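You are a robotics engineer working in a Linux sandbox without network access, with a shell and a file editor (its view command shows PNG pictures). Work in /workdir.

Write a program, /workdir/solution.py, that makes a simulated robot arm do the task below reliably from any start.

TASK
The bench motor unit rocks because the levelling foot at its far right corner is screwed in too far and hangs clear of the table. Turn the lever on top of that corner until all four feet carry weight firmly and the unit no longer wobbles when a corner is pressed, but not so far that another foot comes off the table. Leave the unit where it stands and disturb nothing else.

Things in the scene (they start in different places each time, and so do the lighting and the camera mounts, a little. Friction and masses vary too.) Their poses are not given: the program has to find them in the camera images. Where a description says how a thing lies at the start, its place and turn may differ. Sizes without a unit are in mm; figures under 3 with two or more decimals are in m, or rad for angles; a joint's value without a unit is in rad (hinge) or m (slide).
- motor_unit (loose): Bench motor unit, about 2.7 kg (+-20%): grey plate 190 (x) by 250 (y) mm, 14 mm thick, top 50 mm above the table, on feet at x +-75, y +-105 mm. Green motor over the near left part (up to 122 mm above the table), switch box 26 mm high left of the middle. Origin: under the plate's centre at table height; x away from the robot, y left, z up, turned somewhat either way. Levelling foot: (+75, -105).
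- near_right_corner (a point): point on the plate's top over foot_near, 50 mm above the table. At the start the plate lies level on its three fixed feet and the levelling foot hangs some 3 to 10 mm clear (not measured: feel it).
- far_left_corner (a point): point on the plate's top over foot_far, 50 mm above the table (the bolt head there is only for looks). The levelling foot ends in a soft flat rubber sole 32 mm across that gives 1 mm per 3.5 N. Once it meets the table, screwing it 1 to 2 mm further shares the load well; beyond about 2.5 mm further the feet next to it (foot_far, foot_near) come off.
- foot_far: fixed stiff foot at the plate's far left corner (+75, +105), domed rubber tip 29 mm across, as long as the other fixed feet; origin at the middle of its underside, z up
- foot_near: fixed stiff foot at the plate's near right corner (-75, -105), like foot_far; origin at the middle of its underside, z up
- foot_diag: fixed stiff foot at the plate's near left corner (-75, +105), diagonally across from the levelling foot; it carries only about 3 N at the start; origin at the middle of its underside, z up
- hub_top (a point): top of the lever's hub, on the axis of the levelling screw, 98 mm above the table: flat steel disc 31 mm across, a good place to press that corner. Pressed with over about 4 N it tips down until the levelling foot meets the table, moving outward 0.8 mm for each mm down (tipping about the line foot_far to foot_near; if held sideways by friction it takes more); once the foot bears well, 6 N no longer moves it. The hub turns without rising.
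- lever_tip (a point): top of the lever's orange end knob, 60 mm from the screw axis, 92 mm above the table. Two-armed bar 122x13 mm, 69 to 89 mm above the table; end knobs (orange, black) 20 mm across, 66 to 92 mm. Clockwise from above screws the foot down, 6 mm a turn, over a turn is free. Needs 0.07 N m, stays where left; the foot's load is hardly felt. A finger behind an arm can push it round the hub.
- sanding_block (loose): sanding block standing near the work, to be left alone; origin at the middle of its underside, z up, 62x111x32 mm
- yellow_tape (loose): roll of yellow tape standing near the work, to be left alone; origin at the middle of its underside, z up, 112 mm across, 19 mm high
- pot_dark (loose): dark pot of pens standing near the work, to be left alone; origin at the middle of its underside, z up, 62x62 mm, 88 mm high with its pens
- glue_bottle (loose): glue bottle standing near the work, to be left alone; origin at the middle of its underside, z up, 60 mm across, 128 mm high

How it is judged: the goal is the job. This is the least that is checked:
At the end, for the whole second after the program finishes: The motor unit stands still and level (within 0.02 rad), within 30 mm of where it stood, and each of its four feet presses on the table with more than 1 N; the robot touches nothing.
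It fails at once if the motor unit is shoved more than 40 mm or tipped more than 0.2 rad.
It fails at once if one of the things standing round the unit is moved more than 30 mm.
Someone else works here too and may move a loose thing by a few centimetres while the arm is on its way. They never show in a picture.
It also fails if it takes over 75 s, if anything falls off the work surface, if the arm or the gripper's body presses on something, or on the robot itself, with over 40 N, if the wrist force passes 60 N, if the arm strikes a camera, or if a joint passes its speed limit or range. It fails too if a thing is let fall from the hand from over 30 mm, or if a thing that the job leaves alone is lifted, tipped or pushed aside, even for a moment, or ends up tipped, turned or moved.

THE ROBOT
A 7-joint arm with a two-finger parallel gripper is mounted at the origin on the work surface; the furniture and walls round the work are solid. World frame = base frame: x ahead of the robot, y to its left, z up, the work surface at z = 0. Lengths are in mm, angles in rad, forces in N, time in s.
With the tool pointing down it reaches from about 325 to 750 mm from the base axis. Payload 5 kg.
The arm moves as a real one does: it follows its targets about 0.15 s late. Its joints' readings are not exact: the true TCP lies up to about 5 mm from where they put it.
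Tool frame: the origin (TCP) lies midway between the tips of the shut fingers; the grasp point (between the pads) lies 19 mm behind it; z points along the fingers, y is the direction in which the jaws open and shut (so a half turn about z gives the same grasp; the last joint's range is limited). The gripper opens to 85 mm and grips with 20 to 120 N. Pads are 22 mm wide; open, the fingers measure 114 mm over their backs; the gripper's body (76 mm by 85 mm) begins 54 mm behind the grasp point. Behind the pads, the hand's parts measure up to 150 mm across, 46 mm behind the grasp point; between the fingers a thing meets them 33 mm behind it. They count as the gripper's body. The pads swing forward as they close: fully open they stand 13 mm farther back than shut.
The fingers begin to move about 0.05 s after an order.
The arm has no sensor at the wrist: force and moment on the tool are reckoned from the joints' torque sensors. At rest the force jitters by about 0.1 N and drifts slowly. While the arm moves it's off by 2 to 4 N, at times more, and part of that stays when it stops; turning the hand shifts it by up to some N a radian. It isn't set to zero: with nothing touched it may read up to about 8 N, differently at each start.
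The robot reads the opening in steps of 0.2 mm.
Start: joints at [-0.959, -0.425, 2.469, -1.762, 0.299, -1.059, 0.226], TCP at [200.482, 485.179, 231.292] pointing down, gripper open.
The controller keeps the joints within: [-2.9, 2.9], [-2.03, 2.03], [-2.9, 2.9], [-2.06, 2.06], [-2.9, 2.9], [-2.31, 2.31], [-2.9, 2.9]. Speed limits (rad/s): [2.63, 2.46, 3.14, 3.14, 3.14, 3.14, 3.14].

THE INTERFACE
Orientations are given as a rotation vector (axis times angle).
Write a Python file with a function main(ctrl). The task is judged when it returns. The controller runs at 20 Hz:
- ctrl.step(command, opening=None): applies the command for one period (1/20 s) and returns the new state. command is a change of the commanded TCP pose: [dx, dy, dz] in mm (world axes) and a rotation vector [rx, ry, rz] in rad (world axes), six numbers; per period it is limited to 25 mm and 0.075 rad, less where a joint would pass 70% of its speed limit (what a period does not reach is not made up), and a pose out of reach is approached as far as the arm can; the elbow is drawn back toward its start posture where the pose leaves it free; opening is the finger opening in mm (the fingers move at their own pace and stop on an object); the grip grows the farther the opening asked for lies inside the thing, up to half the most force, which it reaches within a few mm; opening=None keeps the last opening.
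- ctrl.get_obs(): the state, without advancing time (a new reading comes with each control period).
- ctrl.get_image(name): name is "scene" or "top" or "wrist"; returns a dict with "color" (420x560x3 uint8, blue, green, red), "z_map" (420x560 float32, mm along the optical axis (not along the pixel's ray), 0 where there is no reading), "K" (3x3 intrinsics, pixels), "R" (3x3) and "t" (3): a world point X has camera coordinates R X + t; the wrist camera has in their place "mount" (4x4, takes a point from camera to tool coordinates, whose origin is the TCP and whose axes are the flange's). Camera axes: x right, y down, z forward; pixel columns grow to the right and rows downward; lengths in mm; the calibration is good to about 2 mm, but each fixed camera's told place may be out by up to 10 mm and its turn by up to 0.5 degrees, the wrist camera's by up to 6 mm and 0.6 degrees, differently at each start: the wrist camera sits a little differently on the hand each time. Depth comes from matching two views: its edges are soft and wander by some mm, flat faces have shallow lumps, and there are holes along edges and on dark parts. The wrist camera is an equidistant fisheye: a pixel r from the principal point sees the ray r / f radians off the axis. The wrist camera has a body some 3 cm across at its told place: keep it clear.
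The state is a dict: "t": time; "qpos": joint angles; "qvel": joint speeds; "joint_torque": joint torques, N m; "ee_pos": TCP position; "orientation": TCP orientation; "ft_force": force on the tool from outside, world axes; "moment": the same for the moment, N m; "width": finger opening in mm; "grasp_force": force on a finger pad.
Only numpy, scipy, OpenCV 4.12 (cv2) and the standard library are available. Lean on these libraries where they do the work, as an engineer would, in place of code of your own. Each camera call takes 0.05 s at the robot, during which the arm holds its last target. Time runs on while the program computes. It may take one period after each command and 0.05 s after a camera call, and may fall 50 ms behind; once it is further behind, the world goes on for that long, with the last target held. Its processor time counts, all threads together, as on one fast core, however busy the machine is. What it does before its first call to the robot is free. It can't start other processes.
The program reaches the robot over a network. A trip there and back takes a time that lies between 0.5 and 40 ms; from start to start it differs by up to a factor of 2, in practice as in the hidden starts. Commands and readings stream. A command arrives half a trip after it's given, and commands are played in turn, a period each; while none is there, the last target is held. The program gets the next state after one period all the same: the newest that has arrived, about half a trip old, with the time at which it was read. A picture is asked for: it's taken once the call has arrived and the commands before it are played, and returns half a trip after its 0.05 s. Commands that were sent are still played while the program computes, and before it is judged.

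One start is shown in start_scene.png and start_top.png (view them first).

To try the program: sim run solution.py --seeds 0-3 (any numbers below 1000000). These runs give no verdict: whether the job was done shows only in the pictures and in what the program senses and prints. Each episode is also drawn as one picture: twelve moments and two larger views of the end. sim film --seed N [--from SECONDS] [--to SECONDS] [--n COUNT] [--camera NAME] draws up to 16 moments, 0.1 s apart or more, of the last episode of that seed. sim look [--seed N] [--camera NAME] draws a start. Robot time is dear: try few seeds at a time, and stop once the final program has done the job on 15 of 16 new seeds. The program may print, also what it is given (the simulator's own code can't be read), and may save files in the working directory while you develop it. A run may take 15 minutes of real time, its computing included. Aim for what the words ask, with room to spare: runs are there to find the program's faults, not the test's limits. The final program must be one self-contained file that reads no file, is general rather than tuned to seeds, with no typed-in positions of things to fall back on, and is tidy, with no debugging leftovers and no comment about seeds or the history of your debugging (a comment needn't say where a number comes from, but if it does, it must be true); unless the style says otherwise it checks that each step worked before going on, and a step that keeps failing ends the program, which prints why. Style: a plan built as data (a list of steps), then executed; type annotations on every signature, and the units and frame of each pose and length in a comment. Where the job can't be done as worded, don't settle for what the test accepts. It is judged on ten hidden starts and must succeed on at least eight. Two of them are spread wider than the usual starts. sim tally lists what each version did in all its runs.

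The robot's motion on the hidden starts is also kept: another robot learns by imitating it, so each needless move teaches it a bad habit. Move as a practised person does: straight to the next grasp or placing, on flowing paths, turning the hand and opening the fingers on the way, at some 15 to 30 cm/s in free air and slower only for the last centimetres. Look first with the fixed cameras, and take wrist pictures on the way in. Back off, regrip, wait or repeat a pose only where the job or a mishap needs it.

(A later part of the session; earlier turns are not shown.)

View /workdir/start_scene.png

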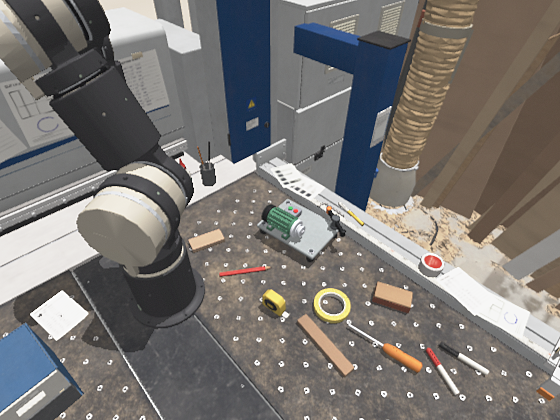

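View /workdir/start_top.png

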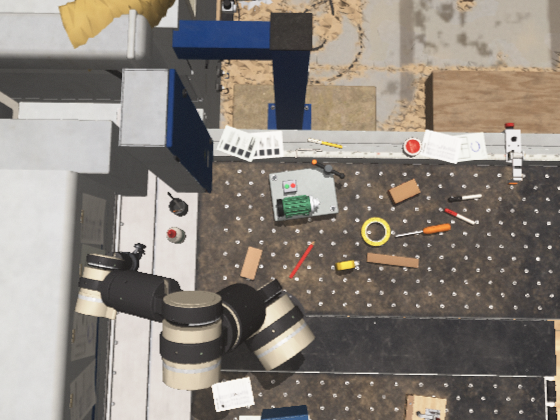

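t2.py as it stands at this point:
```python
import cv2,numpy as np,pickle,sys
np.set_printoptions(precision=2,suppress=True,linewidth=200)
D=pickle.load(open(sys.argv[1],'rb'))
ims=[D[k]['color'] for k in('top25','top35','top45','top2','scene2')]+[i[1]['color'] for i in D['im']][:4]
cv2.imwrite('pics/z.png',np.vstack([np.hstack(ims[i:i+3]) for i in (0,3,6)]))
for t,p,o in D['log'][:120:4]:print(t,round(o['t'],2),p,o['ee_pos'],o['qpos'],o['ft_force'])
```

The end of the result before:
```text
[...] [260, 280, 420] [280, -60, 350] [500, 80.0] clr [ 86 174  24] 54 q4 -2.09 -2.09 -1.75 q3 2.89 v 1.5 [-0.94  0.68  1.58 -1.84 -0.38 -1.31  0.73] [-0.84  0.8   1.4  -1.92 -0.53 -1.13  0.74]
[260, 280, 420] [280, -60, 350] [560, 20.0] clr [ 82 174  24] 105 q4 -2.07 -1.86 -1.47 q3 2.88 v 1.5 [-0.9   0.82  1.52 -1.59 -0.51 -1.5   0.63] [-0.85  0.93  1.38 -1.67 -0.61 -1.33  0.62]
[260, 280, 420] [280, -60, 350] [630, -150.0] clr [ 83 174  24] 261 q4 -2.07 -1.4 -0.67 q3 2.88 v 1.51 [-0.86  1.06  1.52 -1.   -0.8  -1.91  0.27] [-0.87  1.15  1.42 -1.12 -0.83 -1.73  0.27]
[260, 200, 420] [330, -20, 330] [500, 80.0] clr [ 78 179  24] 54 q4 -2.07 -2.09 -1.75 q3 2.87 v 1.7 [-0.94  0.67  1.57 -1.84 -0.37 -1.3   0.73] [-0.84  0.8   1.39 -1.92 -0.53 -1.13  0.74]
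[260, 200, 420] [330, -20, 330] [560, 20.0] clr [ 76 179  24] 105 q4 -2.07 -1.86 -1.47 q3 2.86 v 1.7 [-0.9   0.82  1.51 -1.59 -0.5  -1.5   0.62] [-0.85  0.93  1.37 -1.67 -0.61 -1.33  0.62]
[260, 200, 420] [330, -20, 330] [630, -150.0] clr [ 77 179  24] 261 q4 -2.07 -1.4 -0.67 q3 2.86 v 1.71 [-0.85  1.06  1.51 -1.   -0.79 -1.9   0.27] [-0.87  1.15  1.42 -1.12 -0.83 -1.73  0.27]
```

```bash
cd /workdir; cat > solution.py <<'E'
"""Level the bench motor unit by screwing its hanging foot down.

The shut fingers press the lever's hub to feel how far the foot hangs clear,
push the lever round by the matching angle, and press again to check the load.

Lengths are in mm, angles in rad, forces in N, times in s. Poses are in the world
(robot base) frame unless a comment names the unit frame or the tool frame.
"""
from dataclasses import dataclass, field
from typing import Any, Callable, Optional

import cv2
import numpy as np
from scipy.optimize import least_squares
from scipy.spatial.transform import Rotation

# The motor unit: mm, unit frame (origin on the table under the plate's centre).
PLATE_HALF = np.array([95.0, 125.0])
PLATE_TOP = 50.0
SCREW_AXIS = np.array([75.0, -105.0])
HUB_TOP = 98.0
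HUB_RADIUS = 15.5
BAR_HALF_WIDTH = 6.5
SOLE_RADIUS = 16.0
TIP_ARM = 122.0                      # from the screw axis to the line the unit tips about
OUTWARD = np.array([0.814, -0.581])  # unit vector from that line to the screw axis
PITCH = 6.0                          # mm the foot goes down per clockwise turn
SOLE_STIFFNESS = 3.5                 # N/mm

# Preload: mm the foot is screwed beyond meeting the table (negative: it hangs clear).
PRELOAD_GOAL = 1.45
PRELOAD_GOOD = (1.0, 2.0)

# The hand leans right and outward, which keeps the wrist housing (165 mm to the hand's
# left) off the cabinet that hangs left of the work, and makes one pad corner the lowest.
WORK_TURN = Rotation.from_rotvec([0.26, 0.175, 0.0]) * Rotation.from_rotvec([np.pi, 0.0, 0.0])
PAD_CORNER = np.array([11.0, 7.0, 0.0])   # mm, tool frame: that lowest corner
PAD_FACE = np.array([11.0, 0.0, 0.0])     # mm, tool frame: the tips' edge facing the camera
FINGER_HALF = np.array([11.0, 13.0])      # mm, tool x and y: shut fingers at the bar's height
# Bezier handles (mm, world) of the way in: drawn in toward the base to round the
# cabinet, and raised so that the elbow does not fold to its limit meanwhile.
SWING_HANDLES = np.array([[285.0, 300.0, 400.0], [305.0, -20.0, 410.0]])
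LOOK_OFFSET = np.array([-20.0, 0.0, 90.0])  # mm, world axes: hub top to TCP for the picture

PERIOD = 0.05         # s
FREE_SPEED = 280.0    # mm/s
NEAR_SPEED = 150.0    # mm/s
SWEEP_SPEED = 130.0   # mm/s
RELEASE_SPEED = 35.0  # mm/s, while the tipped unit settles back under the finger
ACCELERATION = 500.0  # mm/s^2
SWEEP_RADIUS = 44.0   # mm from the screw axis
SWEEP_DEPTH = 19.0    # mm of the TCP below the hub's top
BUMP_FORCE = 25.0     # N


class StepFailed(Exception):
    """A step did not achieve what it is for."""


class Bumped(Exception):
    """The hand met something it should not have."""


def smooth(u: np.ndarray) -> np.ndarray:
    """Ease from 0 to 1 as u goes from 0 to 1."""
    u = np.clip(u, 0.0, 1.0)
    return u * u * (3.0 - 2.0 * u)


def turn2(angle: float) -> np.ndarray:
    """2x2 matrix turning counter-clockwise by angle (rad)."""
    return np.array([[np.cos(angle), -np.sin(angle)], [np.sin(angle), np.cos(angle)]])


def bezier(a: np.ndarray, b: np.ndarray, c: np.ndarray, d: np.ndarray) -> np.ndarray:
    """Points (mm, world) of the cubic curve from a to d with handles b and c."""
    u = np.linspace(0.0, 1.0, 200)[:, None]
    return (1 - u) ** 3 * a + 3 * u * (1 - u) ** 2 * b + 3 * u * u * (1 - u) * c + u ** 3 * d


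class Arm:
    """Streams smooth paths to the controller, with the fingers shut."""

    def __init__(self, ctrl: Any) -> None:
        self.ctrl = ctrl
        self.state = ctrl.get_obs()
        self.rest_force = np.array(self.state["ft_force"])  # N, world axes, nothing touched
        self.target = np.zeros(3)                           # mm, world: commanded TCP
        self.turn = Rotation.identity()                     # commanded tool frame in the world
        self.sync()

    def sync(self) -> None:
        """Take the pose reached as the commanded one; the arm must be all but still."""
        self.state = self.ctrl.get_obs()
        self.target = np.array(self.state["ee_pos"])
        self.turn = Rotation.from_rotvec(self.state["orientation"])

    def step(self, point: np.ndarray, turn: Rotation = WORK_TURN) -> None:
        """Command the TCP to point (mm, world) for one period."""
        command = np.r_[point - self.target, (turn * self.turn.inv()).as_rotvec()]
        self.state = self.ctrl.step(command, 0.0)
        self.target, self.turn = np.array(point), turn
        force = np.linalg.norm(self.state["ft_force"] - self.rest_force)
        if force > BUMP_FORCE:
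            raise Bumped(f"{force:.0f} N on the hand at {np.round(self.state['ee_pos'])} mm")

    def follow(self, path: np.ndarray, speed: Any, end_speed: float = 0.0) -> None:
        """Run along path (mm, world) within speed (mm/s, one value or one per point),
        turning the hand to its working attitude on the way."""
        limit = np.broadcast_to(speed, len(path)).astype(float)
        gaps = np.maximum(np.linalg.norm(np.diff(path, axis=0), axis=1), 1e-6)
        along = np.r_[0.0, np.cumsum(gaps)]
        limit[0], limit[-1] = 0.0, end_speed
        reach = limit[:, None] ** 2 + 2 * ACCELERATION * np.abs(along[:, None] - along)
        speeds = np.sqrt(reach.min(axis=0))
        times = np.r_[0.0, np.cumsum(2 * gaps / (speeds[1:] + speeds[:-1]))]
        first = self.turn
        swing = (WORK_TURN * first.inv()).as_rotvec()
        for t in np.linspace(0.0, times[-1], int(np.ceil(times[-1] / PERIOD)) + 1)[1:]:
            s = np.interp(t, times, along)
            point = np.array([np.interp(s, along, axis) for axis in path.T])
            self.step(point, Rotation.from_rotvec(swing * smooth(s / along[-1])) * first)


@dataclass
class Job:
    """What is known about the unit so far."""

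    arm: Arm
    hub: np.ndarray = field(default_factory=lambda: np.zeros(3))      # mm, world: hub's top
    outward: np.ndarray = field(default_factory=lambda: np.zeros(2))  # OUTWARD in world axes
    lever: float = 0.0                     # rad, world: direction of either arm of the lever
    preload: float = 0.0                   # mm
    tipping_force: Optional[float] = None  # N on the hub that tips the unit, foot clear

    @property
    def press_line(self) -> np.ndarray:
        """The hub's travel (mm, world axes) per mm that it is pressed down."""
        return np.r_[self.outward * HUB_TOP / TIP_ARM, -1.0]

    def press_point(self, depth: float) -> np.ndarray:
        """TCP (mm, world) with the pad corner depth mm down the hub's line of travel."""
        return self.hub + depth * self.press_line - WORK_TURN.apply(PAD_CORNER)


# ---------------------------------------------------------------- seeing

def camera_points(image: dict, fisheye: bool) -> np.ndarray:
    """Each pixel's point (mm, camera frame); NaN where there is no depth."""
    depth = np.where(image["z_map"] > 0, image["z_map"], np.nan).astype(np.float32)
    k = np.asarray(image["K"], np.float32)
    rows, cols = np.indices(depth.shape, dtype=np.float32)
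    x, y = (cols - k[0, 2]) / k[0, 0], (rows - k[1, 2]) / k[1, 1]
    spread = depth
    if fisheye:
        angle = np.maximum(np.hypot(x, y), 1e-6)
        spread = depth * np.tan(angle) / angle
    return np.dstack([x * spread, y * spread, depth])


def fit_plate(image: dict) -> tuple[np.ndarray, float]:
    """The plate's centre (mm, world x y) and turn (rad) in a fixed camera's picture."""
    world = (camera_points(image, False) - image["t"]) @ image["R"]
    hsv = cv2.cvtColor(image["color"], cv2.COLOR_BGR2HSV)
    green = (cv2.inRange(hsv, (55, 60, 20), (95, 255, 255)) > 0) & (np.abs(world[..., 2] - 105) < 45)
    closed = cv2.morphologyEx(green.astype(np.uint8), cv2.MORPH_CLOSE, np.ones((3, 3)))
    count, labels, stats, _ = cv2.connectedComponentsWithStats(closed)
    if count < 2 or stats[1:, cv2.CC_STAT_AREA].max() < 80:
        raise StepFailed("no green motor in view")
    motor = np.median(world[green & (labels == 1 + np.argmax(stats[1:, cv2.CC_STAT_AREA]))], axis=0)

    # Slide the plate's outline over a grid of raised (+1) and low (-1) points round the motor.
    cell, half = 4.0, 280.0  # mm
    near = world[np.abs(world[..., :2] - motor[:2]).max(axis=2) < half - cell]
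    height = near[:, 2] - np.median(near[np.abs(near[:, 2]) < 25, 2])
    corner = motor[:2] - half
    grid = np.zeros((int(2 * half / cell),) * 2, np.float32)
    raised = np.where((height > 36) & (height < 140), 1, -1)
    np.add.at(grid, tuple(((near[:, :2] - corner) / cell).astype(int).T), raised)
    offsets = np.moveaxis(np.mgrid[-45:46, -45:46], 0, -1) * cell
    fits = []
    for yaw in np.arange(-0.75, 0.76, 0.03):
        outside = (np.abs(offsets @ turn2(yaw)) - PLATE_HALF).max(axis=2)
        outline = (np.clip(-outside / cell, -1, 1) * (outside < 20)).astype(np.float32)
        score = cv2.filter2D(grid, -1, outline, borderType=cv2.BORDER_CONSTANT)
        _, best, _, (col, row) = cv2.minMaxLoc(score)
        fits.append((best / cv2.norm(outline, cv2.NORM_L1), yaw, row, col))
    quality, yaw, row, col = max(fits)
    if quality < 0.5 * np.abs(grid).mean():
        raise StepFailed("nothing of the plate's shape round the motor")
    return corner + (np.array([row, col]) + 0.5) * cell, float(yaw)


def mount_error(tool: np.ndarray) -> np.ndarray:
    """How far (mm, tool frame) the wrist camera sees the shut fingertips from their true place."""
    pads = tool[(np.abs(tool - (PAD_FACE - [0, 0, 10])) < [12, 25, 20]).all(axis=2)]
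    if len(pads) < 200:
        raise StepFailed("the fingertips are not in the wrist picture")
    face = pads[np.abs(pads[:, 0] - np.percentile(pads[:, 0], 75)) < 1.0]
    middle = np.percentile(face[:, 1], [3, 97]).mean()
    return np.array([np.median(face[:, 0]), middle, np.percentile(face[:, 2], 99)]) - PAD_FACE


def fit_lever(world: np.ndarray, guess: np.ndarray) -> tuple[np.ndarray, float]:
    """The hub's top (mm, world) and the lever's direction (rad) in a picture of world points."""
    near = np.abs(world[..., :2] - guess[:2]).max(axis=2) < 170
    band = near & (np.abs(world[..., 2] - (HUB_TOP - 4)) < 14)
    band = cv2.morphologyEx(band.astype(np.uint8), cv2.MORPH_OPEN, np.ones((3, 3)))
    count, labels, stats, _ = cv2.connectedComponentsWithStats(band)
    for label in 1 + np.flatnonzero(stats[1:count, cv2.CC_STAT_AREA] > 400):
        points = world[labels == label].astype(np.float32)
        top = np.percentile(points[:, 2], 92)
        disc = points[np.abs(points[:, 2] - top) < 2.5]
        disc = disc[np.linalg.norm(disc[:, :2] - np.median(disc[:, :2], axis=0), axis=1) < 22]
        if len(disc) < 150:
            continue
        spreads = 2 * np.sqrt(np.linalg.eigvalsh(np.cov(disc[:, :2].T)))  # a disc's radius
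        short, long = sorted(cv2.minAreaRect(np.ascontiguousarray(points[:, :2]))[1])
        if np.abs(spreads - HUB_RADIUS).max() < 3.5 and short < 48 and 80 < long < 160:
            dx, dy = cv2.fitLine(points[:, :2].copy(), cv2.DIST_L2, 0, 0.01, 0.01)[:2, 0]
            return disc.mean(axis=0).astype(float), float(np.arctan2(dy, dx))
    raise StepFailed("no lever in the wrist picture")


# ---------------------------------------------------------------- feeling

def press(job: Job, start: float, speed: float) -> tuple[np.ndarray, np.ndarray]:
    """Press the hub from depth start (mm) at speed (mm/s) until its foot bears hard.
    Returns the depths passed (mm) and the resisting forces (N)."""
    arm = job.arm
    depths, forces = [], []
    for depth in np.arange(start, 19.0, speed * PERIOD):
        arm.step(job.press_point(depth))
        depths.append(job.press_point(0.0)[2] - arm.state["ee_pos"][2])
        forces.append(-arm.state["ft_force"] @ job.press_line)
        if len(forces) > 9 and forces[-1] - np.median(forces[4:9]) > 13:
            return np.array(depths[4:]), np.array(forces[4:]) - np.median(forces[4:9])
    raise StepFailed("the hub never bore up")


def fit_press(depths: np.ndarray, forces: np.ndarray, tipping: Optional[float]) -> np.ndarray:
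    def model(p: np.ndarray) -> np.ndarray:
        zero, touch, travel, plateau = p
        s = depths - touch
        return zero + np.clip(15 * s, 0, (tipping or plateau) + SOLE_STIFFNESS * np.maximum(s - travel, 0)) - forces
    fits = [least_squares(model, [0, t, depths[-1] - 3 - t, 3.0]) for t in np.arange(-4.0, 4.1, 2)]
    return min(fits, key=lambda f: f.cost).x


# ---------------------------------------------------------------- steps

def find_unit(job: Job) -> None:
    """Place the hub roughly from the top camera."""
    centre, yaw = fit_plate(job.arm.ctrl.get_image("top"))
    job.hub = np.r_[centre + turn2(yaw) @ SCREW_AXIS, HUB_TOP]
    job.outward = turn2(yaw) @ OUTWARD


def swing_in(job: Job) -> None:
    """Bring the hand over the hub, shutting and leaning it on the way."""
    job.arm.follow(bezier(job.arm.target, *SWING_HANDLES, job.hub + LOOK_OFFSET), FREE_SPEED)


def find_lever(job: Job) -> None:
    """Place the hub and the lever exactly from the wrist camera."""
    arm = job.arm
    arm.step(arm.target)
    image = arm.ctrl.get_image("wrist")
    pose = arm.ctrl.get_obs()
    mount = np.asarray(image["mount"])
    tool = camera_points(image, True) @ mount[:3, :3].T + mount[:3, 3]
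    print("mount", mount_error(tool))
    turn = Rotation.from_rotvec(pose["orientation"]).as_matrix()
    job.hub, job.lever = fit_lever((tool - mount_error(tool)) @ turn.T + pose["ee_pos"], job.hub)
    print("hub", job.hub, job.lever)


def feel_gap(job: Job) -> None:
    arm = job.arm
    start = job.press_point(-9.0)
    arm.follow(bezier(arm.target, arm.target - [0, 0, 25], start - 15 * job.press_line, start), NEAR_SPEED, 12.0)
    p = fit_press(*press(job, -9.0, 7.0), None)
    print("press1", p)
    job.hub = job.hub - [0, 0, p[1]]
    job.tipping_force = p[3]
    job.preload = -p[2] * (TIP_ARM + SOLE_RADIUS) / TIP_ARM


def turn_lever(job: Job) -> None:
    """Let the unit up, drop the fingers between the lever's arms and push it round."""
    arm = job.arm
    angle = -2 * np.pi * (PRELOAD_GOAL - job.preload) / PITCH  # rad, counter-clockwise
    way = np.sign(angle)
    aim = job.lever + angle
    across = np.abs([np.sin(aim), np.cos(aim)]) @ FINGER_HALF
    trail = np.arcsin((BAR_HALF_WIDTH + across) / SWEEP_RADIUS)
    first, last = job.lever - way * 2.0, aim - way * trail  # rad, world: the fingers' bearings
    centre = job.hub + [2.0, 3.0, 0.0]

    def ring(bearing: Any, height: float) -> np.ndarray:
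        return centre + np.stack(np.broadcast_arrays(SWEEP_RADIUS * np.cos(bearing), SWEEP_RADIUS * np.sin(bearing), height), axis=-1)

    free = job.press_point(-3.0)
    release = np.linspace(arm.target, free, 20)
    up = np.array([0, 0, 1.0])
    enter = bezier(free, free + 8 * up, ring(first, 10.0), ring(first, -4.0))
    drop = bezier(enter[-1], ring(first, -14.0), ring(first + way * 0.15, -SWEEP_DEPTH), ring(first + way * 0.5, -SWEEP_DEPTH))
    sweep = ring(np.linspace(first + way * 0.5, last, 300), -SWEEP_DEPTH)
    parts = [(release, RELEASE_SPEED), (enter, 100.0), (drop, 100.0), (sweep, SWEEP_SPEED)]
    arm.follow(np.vstack([p for p, _ in parts]), np.concatenate([np.full(len(p), v) for p, v in parts]))
    arm.step(arm.target)
    arm.step(arm.target)
    job.lever = aim
    start = job.press_point(-4.0)
    lift = bezier(arm.target, ring(last - way * 0.1, -SWEEP_DEPTH + 3), ring(last - way * 0.15, -8.0), ring(last - way * 0.15, 0.0))
    back = bezier(lift[-1], lift[-1] + 18 * up, start - 12 * job.press_line, start)
    arm.follow(np.vstack([lift, back]), 100.0, 6.0)
    print("turned", angle, "expected", PRELOAD_GOAL)


def check_foot(job: Job) -> None:
    p = fit_press(*press(job, -4.0, 4.0), job.tipping_force)
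    print("press2", p)
    job.preload = -p[2]
    if not PRELOAD_GOOD[0] < job.preload < PRELOAD_GOOD[1]:
        raise StepFailed(f"the foot's preload is {job.preload:.1f} mm")


def withdraw(job: Job) -> None:
    arm = job.arm
    free = job.press_point(-3.0)
    arm.follow(np.vstack([np.linspace(arm.target, free, 20), np.linspace(free, free + [0, 0, 50], 20)]), np.repeat([RELEASE_SPEED, NEAR_SPEED], 20))


def main(ctrl: Any) -> None:
    job = Job(Arm(ctrl))
    for s in (find_unit, swing_in, find_lever, feel_gap, turn_lever):
        s(job)
    try:
        check_foot(job)
    except StepFailed as e:
        print(e)
    withdraw(job)
E
cat > wrap.txt <<'E'

import pickle as _pk, glob as _gl, sys as _sys
_main = main
class _Log:
    def __init__(s, c): s.c=c; s.log=[]; s.im=[]; s.p=np.array(c.get_obs()['ee_pos'])
    def get_obs(s): return s.c.get_obs()
    def get_image(s, n):
        i=s.c.get_image(n); s.im.append((n,i,s.c.get_obs())); return i
    def step(s, cmd, op=None):
        o=s.c.step(cmd,op); s.p=s.p+cmd[:3]; f=_sys._getframe(2); t=[]
        while f and len(t)<3: t.append(f.f_code.co_name); f=f.f_back
        s.log.append((t,s.p.copy(),o)); return o
def main(ctrl):
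    L=_Log(ctrl)
    try: _main(L)
    finally:
        for n in ('wrist','top'): L.get_image(n)
        n=len(_gl.glob('/workdir/d/r*.pkl')); import os
        name='/workdir/d/r%03d_%d.pkl'%(n,int(abs(L.log[0][2]['ft_force'][0])*1e4) if L.log else 0)
        _pk.dump({'log':L.log,'im':L.im},open(name,'wb')); print(name)
E
cat solution.py wrap.txt > dev.py
python3 - <<'E'
import pickle,time,solution as S,numpy as np
from scipy.spatial.transform import Rotation as R
D=pickle.load(open('d/ex0.pkl','rb'))
t=time.time();print(S.fit_plate(D['top']),S.fit_plate(D['scene']),time.time()-t)
for a,i,o in D['im'][:4]:
    t=time.time();m=i['mount'];T=S.camera_points(i,True)@m[:3,:3].T+m[:3,3];e=S.mount_error(T)
    try:print(e,S.fit_lever((T-e)@R.from_rotvec(o['orientation']).as_matrix().T+o['ee_pos'],np.array([556,27.])),time.time()-t)
    except Exception as x:print(x)
print(S.WORK_TURN.apply([[11,7,0],[11,-7,0],[-11,7,0]]))
E
```

```text
(array([465.57758203, 113.74298958]), 0.24000000000000088) (array([582.72557652, 382.98312177]), 6.661338147750939e-16) 0.28551363945007324
no lever in the wrist picture
[-3.52372066 -4.21475675 -6.72683511] (array([574.40393066,   9.49587345,  89.84584808]), 0.8723548054695129) 0.03889656066894531
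[-3.47927663 -4.30490779 -6.45410838] (array([569.18353271,   9.11983395,  91.77893066]), 0.8769662976264954) 0.03828763961791992
[-3.505452   -4.24224793 -6.65679147] (array([569.82623291,   9.21697044,  91.41960907]), 0.8758423924446106) 0.035671234130859375
[[ 10.67498599  -6.51712205  -3.68399163]
 [ 10.99088746   7.01353863  -0.10328948]
 [-10.99088746  -7.01353863   0.10328948]]
```

```bash
cd /workdir; sed -i 's/press_point(-9.0)/press_point(-14.0)/; s/press(job, -9.0, 7.0)/press(job, -14.0, 7.0)/; s/np.arange(-4.0, 4.1, 2)/np.arange(-8.0, 8.1, 2)/' solution.py; cat solution.py wrap.txt > dev.py; sim run dev.py --seeds 1-2
```

```text
seed 1: ran (16.27 s, 0.12 s of it while the program computed)
  peaks (forces smoothed over 0.04 s; joint_speed as a share of its limit): {'wrist_N': 13.41, 'joint_speed': 0.67}
  printed:
    mount [-3.55450119 -4.23288792 -6.86627414]
    hub [571.40411377   4.6484971   94.22086334] 0.8703238368034363
    press1 [ 0.89136229 -4.28060612  5.84440569  4.17753637]
    turned -8.44133916726859 expected 1.45
    press2 [ 0.32827058 -0.23001199 -0.36766071  3.        ]
    the foot's preload is 0.4 mm
    /workdir/d/r000_645.pkl
seed 2: ran (14.77 s, 0.11 s of it while the program computed)
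  peaks (forces smoothed over 0.04 s; joint_speed as a share of its limit): {'wrist_N': 16.13, 'joint_speed': 0.67}
  printed:
    mount [-5.44262288  0.34144495 -5.36407326]
    hub [ 567.42810059 -276.08322144   95.41876984] -0.11060081422328949
    press1 [ 1.05710215 -3.85787193  2.50167437  2.87713842]
    turned -4.481757137758835 expected 1.45
    press2 [-0.85469407 -0.13279205 -1.12813911  3.        ]
    /workdir/d/r001_2260.pkl
seed 1 drawn, picture: /workdir/pics/film_4_1.png
seed 2 drawn, picture: /workdir/pics/film_4_2.png
2 run
```

View /workdir/pics/film_4_1.png

```bash
cd /workdir; cat > pl.py <<'E'
import pickle,cv2,sys,numpy as np,glob
def presses(f):
    D=pickle.load(open(f,'rb'));out=[];cur=[]
    for t,p,o in D['log']:
        if t[0]=='press':cur.append((p,o))
        elif cur:out.append(cur);cur=[]
    if cur:out.append(cur)
    return out
def panel(x,ys,W=560,H=400,lo=-5,hi=18,title=''):
    im=np.full((H,W,3),255,'u1');X=lambda v:(v-x.min())/(np.ptp(x))*(W-30)+25;Y=lambda v:H-10-(v-lo)/(hi-lo)*(H-20)
    for g in range(lo,hi,2):cv2.line(im,(0,int(Y(g))),(W,int(Y(g))),(225,)*3);cv2.putText(im,str(g),(0,int(Y(g))),0,.35,0)
    for g in range(int(np.ceil(x.min())),int(x.max())+1):cv2.line(im,(int(X(g)),0),(int(X(g)),H),(225,)*3);cv2.putText(im,str(abs(g)),(int(X(g)),H-2),0,.3,0)
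    for y,c in zip(ys,[(0,0,0),(255,0,0),(0,160,0),(0,0,255),(200,0,200),(0,170,220)]):
        P=np.c_[X(x),Y(y)].astype('i4');cv2.polylines(im,[P],False,c,1,cv2.LINE_AA)
        if c==(0,0,0):[cv2.circle(im,tuple(map(int,p)),2,c,-1) for p in P]
    cv2.putText(im,title,(40,15),0,.45,0);return im
def sheet(ims,n=3):
    while len(ims)%n:ims.append(np.zeros_like(ims[0]))
    cv2.imwrite('pics/z.png',np.vstack([np.hstack(ims[i:i+n]) for i in range(0,len(ims),n)]))
if __name__=='__main__':
  ims=[]
  for f in sys.argv[1:]:
    for c in presses(f):
        P=np.array([p for p,_ in c]);m=(P[-1]-P[0]);m/=-m[2]
        F=np.array([o['ft_force'] for _,o in c]);M=np.array([o['moment'] for _,o in c]);z=-np.array([o['ee_pos'][2] for _,o in c])
        F-=np.median(F[4:9],0);M-=np.median(M[4:9],0)
        ims.append(panel(z,[-F@m,F[:,2],-F[:,:2]@m[:2]/.8,10*M[:,0],10*M[:,1]],W=800,title=f+' Q k, Fz b, Fout g, Mx r, My m'))
  sheet(ims,2)
E
python3 pl.py d/r000* d/r001*
```

View /workdir/pics/z.png

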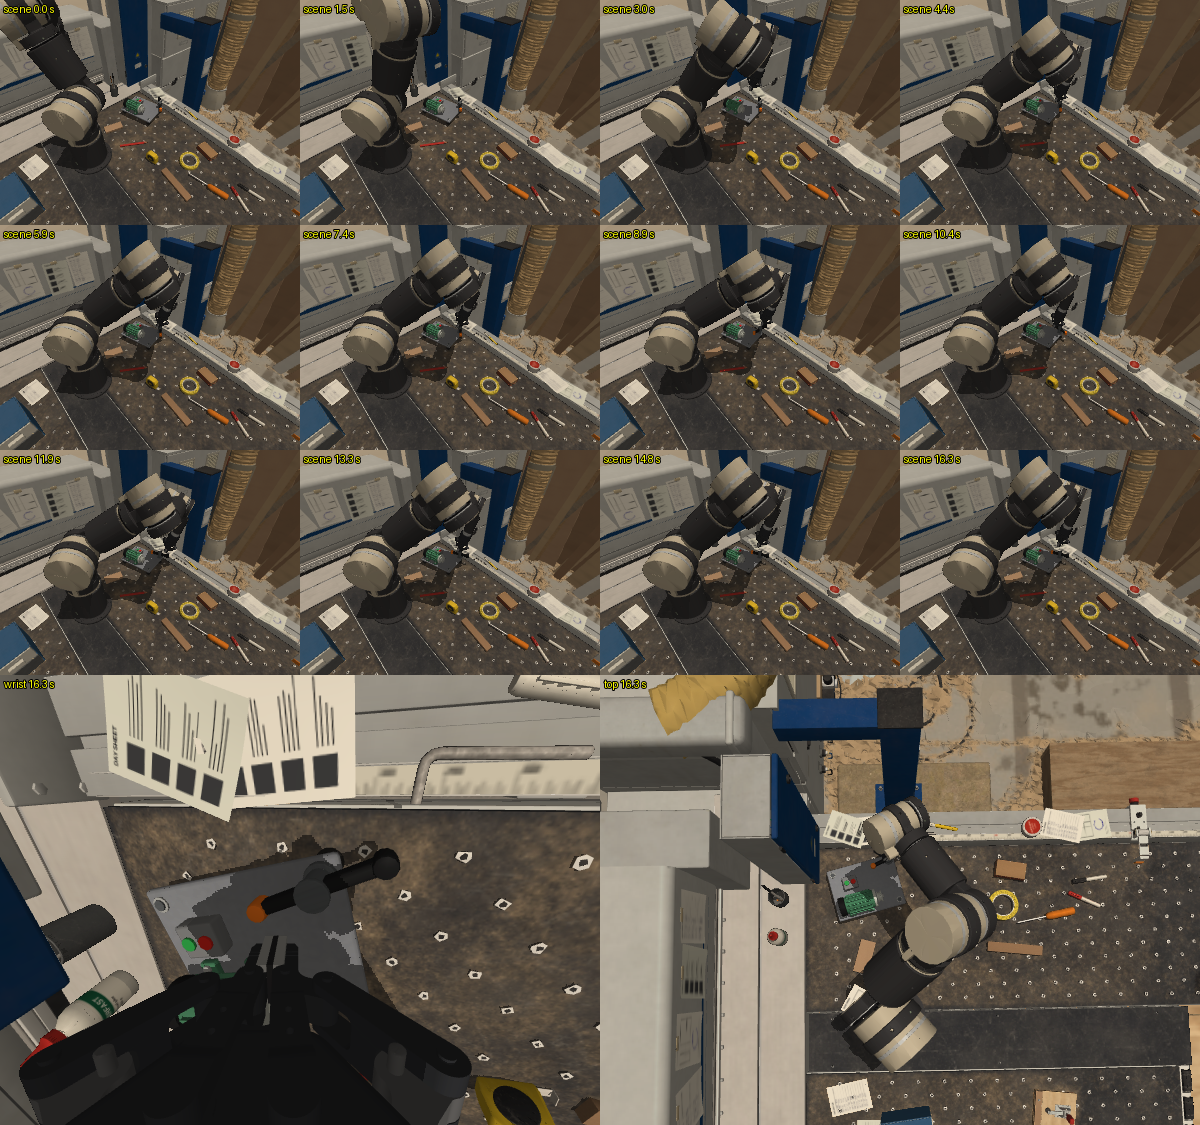

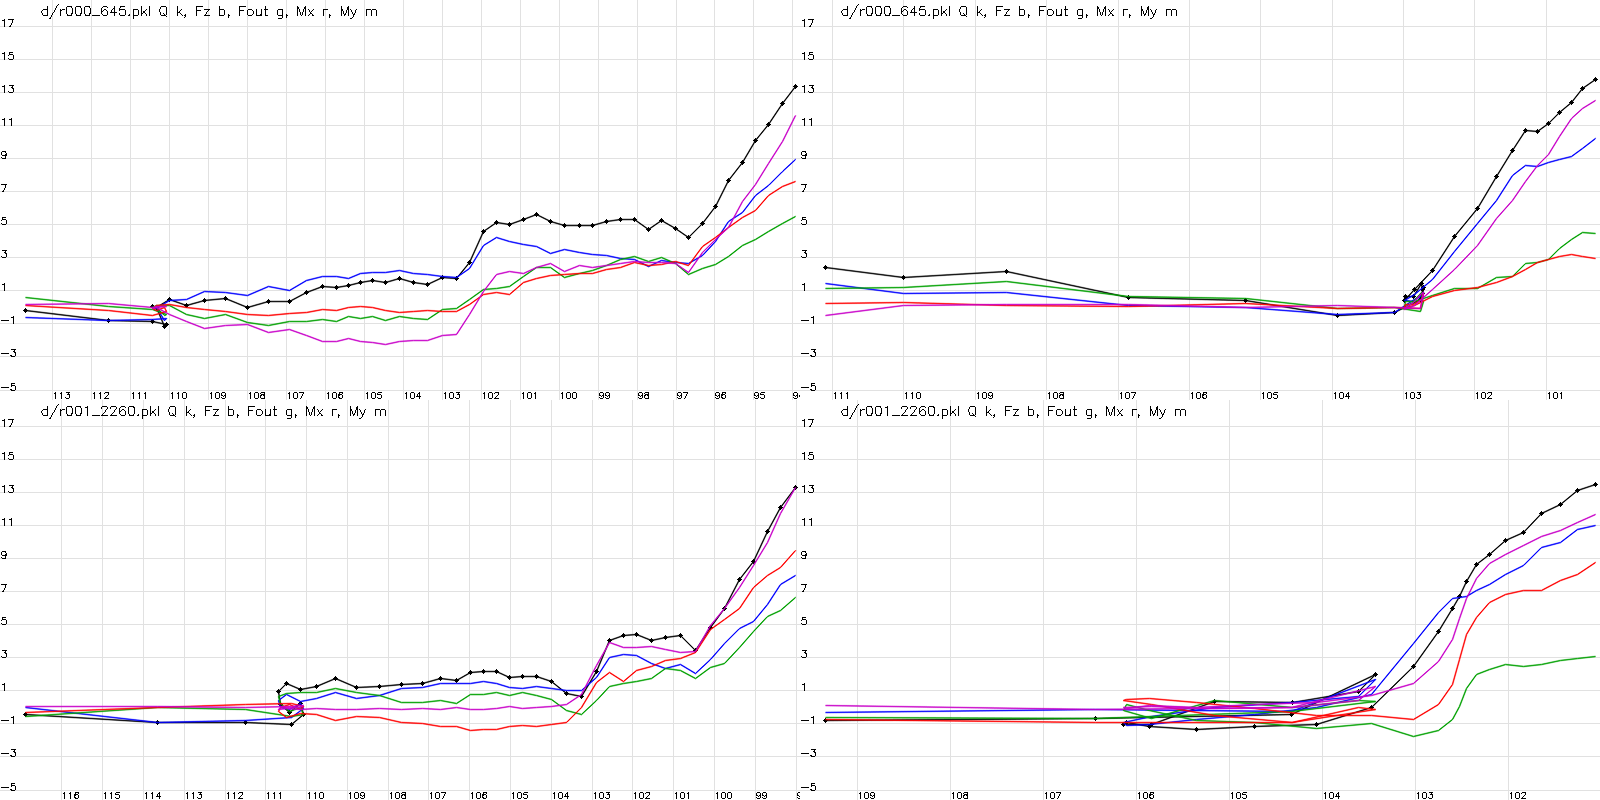

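```bash
cd /workdir; cat > t9.py <<'E'
import pickle,glob,numpy as np
from pl import *
np.set_printoptions(precision=2,suppress=True,linewidth=200)
for f in sorted(glob.glob('d/r00[01]*')):
    D=pickle.load(open(f,'rb'));L=D['log']
    C=np.array([p for _,p,_ in L]);E=np.array([o['ee_pos'] for *_,o in L]);T=np.array([o['t'] for *_,o in L])
    i0=[i for i,l in enumerate(L) if l[0][0]=='find_lever'][0]
    if 'r000' in f:
      for i in list(range(i0-6,i0+30)):print(L[i][0][:2],round(T[i],3),C[i],E[i],L[i][2]['qpos'])
    print('qrange',np.array([o['qpos'] for *_,o in L]).min(0),np.array([o['qpos'] for *_,o in L]).max(0))
    idx=np.arange(i0+25,len(L));A=np.stack([(C[idx-k]-C[idx]).ravel() for k in range(1,14)],1);w=np.linalg.lstsq(A,(E[idx]-C[idx]).ravel(),rcond=None)[0];print(w,1-w.sum(),np.std(A@w-(E[idx]-C[idx]).ravel()))
    X=[];Y=[]
    for c in presses(f):
        F=np.array([o['ft_force'] for _,o in c]);M=np.array([o['moment'] for _,o in c]);print(F[-1]-F[9],M[-1]-M[9])
    for i in range(0,len(L),5):
        if L[i][0][1]=='turn_lever':print(C[i],E[i],L[i][2]['ft_force'])
E
python3 t9.py
```

```text
['follow', 'swing_in'] 3.092 [532.3   27.52 198.31] [508.52  31.29 213.42] [-1.04  0.72  1.66 -1.76 -0.39 -1.45  0.67]
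['follow', 'swing_in'] 3.142 [536.31  28.2  194.58] [515.11  32.23 206.35] [-1.01  0.74  1.64 -1.74 -0.41 -1.46  0.67]
['follow', 'swing_in'] 3.192 [539.34  28.77 191.76] [520.98  33.1  200.34] [-0.99  0.75  1.62 -1.73 -0.43 -1.46  0.67]
['follow', 'swing_in'] 3.242 [540.87  29.07 190.34] [526.03  33.83 195.34] [-0.98  0.77  1.6  -1.71 -0.45 -1.46  0.67]
['follow', 'swing_in'] 3.292 [542.13  29.33 189.17] [530.19  34.47 191.32] [-0.96  0.78  1.58 -1.7  -0.46 -1.46  0.67]
['follow', 'swing_in'] 3.342 [543.39  29.58 188.  ] [533.43  34.99 188.52] [-0.95  0.79  1.57 -1.69 -0.46 -1.46  0.67]
['find_lever', 'main'] 3.392 [543.39  29.58 188.  ] [536.03  34.98 186.99] [-0.94  0.79  1.57 -1.69 -0.47 -1.46  0.67]
['follow', 'feel_gap'] 3.517 [543.39  29.58 187.43] [540.18  32.79 186.65] [-0.93  0.79  1.55 -1.68 -0.48 -1.46  0.66]
['follow', 'feel_gap'] 3.567 [543.38  29.56 185.77] [540.98  31.8  187.11] [-0.93  0.79  1.55 -1.67 -0.48 -1.46  0.66]
['follow', 'feel_gap'] 3.617 [543.34  29.46 182.98] [541.72  31.19 187.45] [-0.93  0.78  1.55 -1.67 -0.48 -1.46  0.66]
['follow', 'feel_gap'] 3.667 [543.25  29.22 179.08] [542.41  30.73 187.2 ] [-0.93  0.78  1.55 -1.67 -0.48 -1.45  0.66]
['follow', 'feel_gap'] 3.717 [543.1   28.77 174.08] [543.18  30.36 186.07] [-0.93  0.78  1.54 -1.67 -0.48 -1.45  0.66]
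['follow', 'feel_gap'] 3.767 [542.9   28.03 167.99] [543.56  30.05 183.65] [-0.93  0.78  1.54 -1.68 -0.48 -1.44  0.66]
['follow', 'feel_gap'] 3.817 [542.7   26.97 161.05] [543.41  29.88 179.83] [-0.92  0.79  1.53 -1.68 -0.48 -1.44  0.65]
['follow', 'feel_gap'] 3.867 [542.59  25.73 154.08] [543.04  29.74 174.76] [-0.92  0.79  1.52 -1.69 -0.49 -1.43  0.65]
['follow', 'feel_gap'] 3.917 [542.62  24.33 147.13] [542.6   29.51 168.63] [-0.92  0.8   1.51 -1.69 -0.5  -1.42  0.65]
['follow', 'feel_gap'] 3.967 [542.88  22.8  140.21] [542.14  29.04 161.78] [-0.92  0.81  1.5  -1.7  -0.5  -1.41  0.65]
['follow', 'feel_gap'] 4.017 [543.45  21.16 133.34] [541.72  28.27 154.53] [-0.91  0.82  1.49 -1.71 -0.51 -1.39  0.65]
['follow', 'feel_gap'] 4.067 [544.42  19.53 126.93] [541.51  27.19 147.23] [-0.91  0.83  1.48 -1.71 -0.52 -1.38  0.65]
['follow', 'feel_gap'] 4.117 [545.69  18.12 121.67] [541.61  25.84 140.08] [-0.91  0.84  1.47 -1.72 -0.53 -1.37  0.64]
['follow', 'feel_gap'] 4.167 [547.12  16.99 117.59] [542.05  24.3  133.27] [-0.9   0.85  1.46 -1.72 -0.54 -1.37  0.64]
['follow', 'feel_gap'] 4.217 [548.52  16.15 114.66] [542.8   22.77 127.06] [-0.9   0.86  1.45 -1.72 -0.55 -1.36  0.64]
['follow', 'feel_gap'] 4.267 [549.65  15.6  112.8 ] [543.37  21.49 121.49] [-0.9   0.87  1.44 -1.72 -0.56 -1.35  0.63]
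['follow', 'feel_gap'] 4.317 [550.28  15.34 111.9 ] [544.21  20.61 116.97] [-0.89  0.87  1.43 -1.72 -0.56 -1.35  0.63]
['press', 'feel_gap'] 4.367 [550.28  15.34 111.9 ] [545.45  20.1  113.7 ] [-0.89  0.88  1.42 -1.71 -0.57 -1.35  0.63]
['press', 'feel_gap'] 4.417 [550.55  15.23 111.55] [546.64  19.93 111.57] [-0.88  0.88  1.42 -1.71 -0.57 -1.35  0.62]
['press', 'feel_gap'] 4.467 [550.81  15.13 111.2 ] [547.48  19.93 110.44] [-0.88  0.89  1.42 -1.71 -0.57 -1.34  0.62]
['press', 'feel_gap'] 4.517 [551.07  15.02 110.85] [548.16  19.75 110.08] [-0.88  0.89  1.41 -1.71 -0.57 -1.34  0.62]
['press', 'feel_gap'] 4.567 [551.33  14.92 110.5 ] [548.85  19.28 110.13] [-0.88  0.88  1.41 -1.7  -0.57 -1.34  0.62]
['press', 'feel_gap'] 4.617 [551.59  14.81 110.15] [549.56  18.57 110.32] [-0.88  0.88  1.41 -1.7  -0.57 -1.34  0.62]
['press', 'feel_gap'] 4.667 [551.85  14.71 109.8 ] [550.2   17.8  110.43] [-0.88  0.88  1.4  -1.7  -0.57 -1.34  0.61]
['press', 'feel_gap'] 4.717 [552.11  14.61 109.45] [550.72  17.16 110.34] [-0.87  0.88  1.4  -1.7  -0.57 -1.34  0.61]
['press', 'feel_gap'] 4.767 [552.37  14.5  109.1 ] [551.09  16.76 110.01] [-0.87  0.88  1.4  -1.7  -0.57 -1.34  0.61]
['press', 'feel_gap'] 4.817 [552.63  14.4  108.75] [551.38  16.51 109.57] [-0.87  0.88  1.4  -1.7  -0.57 -1.34  0.61]
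['press', 'feel_gap'] 4.867 [552.9   14.29 108.4 ] [551.54  16.54 109.09] [-0.87  0.88  1.39 -1.7  -0.57 -1.34  0.61]
['press', 'feel_gap'] 4.917 [553.16  14.19 108.05] [551.63  16.68 108.55] [-0.87  0.88  1.39 -1.69 -0.57 -1.34  0.61]
qrange [-1.48 -0.42  1.28 -2.   -0.66 -1.58  0.23] [-0.7   1.03  2.76 -1.4   0.3  -1.06  0.87]
[ 0.29  0.15  0.28  0.23  0.19 -0.07  0.13 -0.01  0.04 -0.13  0.29 -0.25  0.05] -0.18691979066089526 2.3433922255832194
[-5.39  2.51  8.5 ] [0.76 1.25 0.23]
[-4.6  -0.56  9.66] [0.22 1.17 0.34]
[561.95  10.68  97.64] [561.79  13.34  93.1 ] [-7.73 -1.75 10.26]
[558.47  12.06 105.53] [559.73  14.4   97.72] [-3.79 -3.35 -0.25]
[539.79  17.08 106.19] [552.68  17.34 106.02] [-2.17 -3.29 -1.08]
[532.05  21.81  85.72] [534.76  19.89 101.08] [-2.12 -3.52  0.15]
[545.15  41.37  79.5 ] [533.61  29.94  79.81] [-3.5  -3.71 -0.83]
[575.08  51.61  79.5 ] [554.26  51.47  78.31] [-2.77 -4.49 -1.54]
[604.21  39.06  79.5 ] [584.78  55.27  78.29] [-6.74 -3.56 -0.44]
[617.33  10.18  79.5 ] [608.38  38.13  76.48] [-5.5  -1.47 -0.29]
[607.62 -20.01  79.5 ] [613.75   7.05  76.44] [-2.61  1.04 -1.26]
[580.12 -35.83  79.5 ] [597.93 -25.21  78.08] [-0.24  1.05 -2.07]
[549.14 -29.05  79.5 ] [568.88 -35.46  79.04] [ 2.81 -2.31 -1.39]
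[530.77  -3.19  79.5 ] [541.32 -24.13  79.58] [ 0.66 -5.76 -1.51]
[534.56  28.3   79.5 ] [530.52   3.93  79.95] [-0.16 -9.56 -0.68]
[558.54  49.06  79.5 ] [541.32  36.82  79.72] [-5.21 -7.05 -1.07]
[590.25  48.29  79.5 ] [568.05  54.96  78.22] [-6.67 -4.18 -0.87]
[613.21  26.4   79.5 ] [597.47  48.29  77.35] [-4.93 -1.52  0.12]
[615.47  -5.24  79.5 ] [613.27  23.96  76.18] [-5.21  0.84 -0.62]
[604.77 -23.2   79.5 ] [609.72 -11.46  77.6 ] [-1.19 -0.27 -2.23]
[605.27 -22.61  81.03] [604.25 -23.65  80.19] [-0.61 -2.38 -2.07]
[608.01 -18.65 101.17] [604.72 -17.5   83.87] [-2.88 -4.86 -2.98]
[590.32  -8.23 111.95] [601.06  -9.78 104.31] [-1.48 -4.81 -0.99]
[569.88   4.02 113.77] [582.95  -2.41 113.86] [-1.92 -4.38 -1.1 ]
[557.29  12.53 106.89] [562.88   9.6  113.  ] [-2.38 -2.77 -0.14]
qrange [-1.62 -0.42  1.28 -2.03 -0.94 -1.87 -0.1 ] [-0.74  1.24  2.81 -0.76  0.3  -1.06  0.78]
[ 0.22  0.11  0.35  0.31  0.08  0.16 -0.14  0.11 -0.05  0.11 -0.52  0.66 -0.25] -0.1618560245582663 2.739088738429381
[-5.2   2.99  7.19] [1.01 1.34 0.25]
[-2.72  1.39 12.07] [0.83 1.18 0.29]
[ 555.21 -268.07  105.31] [ 555.49 -265.69   97.78] [-9.4   0.33  3.93]
[ 555.31 -251.08  109.16] [ 553.78 -261.24  105.38] [-2.42 -2.92 -4.17]
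[ 555.64 -231.39   96.49] [ 554.71 -240.79  106.12] [-1.77 -1.74 -4.95]
[ 570.68 -229.87   80.66] [ 556.81 -229.73   89.05] [-1.09 -0.4  -2.98]
[ 597.56 -239.25   80.28] [ 577.31 -227.82   76.35] [-1.89 -1.   -5.72]
[ 612.96 -266.67   80.28] [ 603.64 -243.36   76.7 ] [-2.11 -1.44 -5.04]
[ 606.12 -297.36   80.28] [ 611.58 -269.55   73.77] [-0.51  0.46 -2.98]
[ 580.55 -315.65   80.28] [ 598.03 -294.74   73.48] [ 1.16  3.51 -5.14]
[ 549.3  -312.21   80.28] [ 568.75 -313.42   77.74] [ 3.56 -0.28 -5.6 ]
[ 528.32 -288.78   80.28] [ 539.11 -305.77   79.28] [ 2.01 -4.41 -3.79]
[ 528.34 -257.34   80.28] [ 524.3  -280.12   80.31] [ 0.08 -6.35 -4.35]
[ 543.81 -237.31   80.28] [ 531.47 -249.85   80.16] [-2.66 -6.48 -3.33]
[ 545.45 -236.22   80.62] [ 544.18 -229.32   76.77] [-2.04 -3.81 -3.97]
[ 540.58 -239.86   97.46] [ 541.83 -233.66   81.56] [-1.44 -2.17 -5.17]
[ 545.37 -252.16  114.54] [ 539.98 -240.95  105.91] [-0.54 -1.45 -4.54]
[ 554.05 -266.93  107.63] [ 548.47 -258.24  114.8 ] [-0.87 -1.98 -4.28]
```

```bash
cd /workdir; python3 - <<'E'
s=open('solution.py').read()
s=s.replace('''        limit[0], limit[-1] = 0.0, end_speed
''','''        limit[0], limit[-1] = 0.0, end_speed
        if end_speed > 0:  # taper off, or the arm overshoots into what it is to feel
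            limit = np.minimum(limit, end_speed + TAPER * (along[-1] - along))
''').replace("BUMP_FORCE = 25.0","TAPER = 3.5           # mm/s per mm left to go\nBUMP_FORCE = 25.0")
s=s.replace("NEAR_SPEED, 12.0)","NEAR_SPEED, 7.0)").replace("100.0, 6.0)","100.0, 4.0)").replace("press_point(-14.0)","press_point(-11.0)").replace("press(job, -14.0, 7.0)","press(job, -11.0, 7.0)")
open('solution.py','w').write(s)
x='''
def main(ctrl):
    global PRELOAD_GOAL, BUMP_FORCE
    BUMP_FORCE=40
    job = Job(Arm(ctrl));arm=job.arm
    for s in (find_unit, swing_in, find_lever, feel_gap): s(job)
    for a in (-1.0,0.5,1.5,2.5,3.5,4.5):
        PRELOAD_GOAL=a
        turn_lever(job); job.preload=a
        ctrl.get_image('wrist')
        p=fit_press(*press(job,-4.0,4.0),job.tipping_force);print(a,p)
    withdraw(job)
    # stiffness of the robot alone, on the table
    p=job.hub+[-20,-130,0]-WORK_TURN.apply(PAD_CORNER)
    arm.follow(bezier(arm.target,p+[0,0,50],p,p-[0,0,88]),150.,4.)
    job.hub=job.hub+[-20,-130,-98];job.outward=job.outward*1e-3
    press(job,-10.,3.)
    withdraw(job)
'''
open('ex2.py','w').write(s+x+open('wrap.txt').read().replace("13:","13:"))
E
sed -i 's/np.median(forces\[4:9\]) > 13/np.median(forces[4:9]) > (13 if speed > 5 else 19)/' ex2.py; sim run ex2.py --seeds 3-3; python3 pl.py d/r002*
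```

View /workdir/pics/z.png

```text
seed 3: ran (50.28 s, 0.12 s of it while the program computed)
  peaks (forces smoothed over 0.04 s; joint_speed as a share of its limit): {'wrist_N': 24.56, 'joint_speed': 0.66}
  printed:
    mount [-0.61550321 -0.16547646 -9.25612602]
    hub [572.71490479 -82.98319244  93.94359589] -1.0667964220046997
    press1 [-0.24044961 -4.49129037  6.2716119   4.49942019]
    turned -6.381745841144963 expected -1.0
    -1.0 [-0.15824061 -0.43805778  1.9323297   3.        ]
    turned -1.5707963267948966 expected 0.5
    0.5 [ -4.16000822 -22.24291462  21.32129854   3.        ]
    turned -1.0471975511965976 expected 1.5
    1.5 [ 0.15532535 -0.43805211 -0.11887862  3.        ]
    turned -1.0471975511965976 expected 2.5
    2.5 [ 0.25137034 -0.53771718 -0.8760505   3.        ]
    turned -1.0471975511965976 expected 3.5
    3.5 [ 0.33823391 -0.85776517 -1.41094739  3.        ]
    turned -1.0471975511965976 expected 4.5
    4.5 [ 0.72224607 -0.71649517 -2.07191107  3.        ]
    /workdir/d/r002_15105.pkl
seed 3 drawn, picture: /workdir/pics/film_5_3.png
1 run
```

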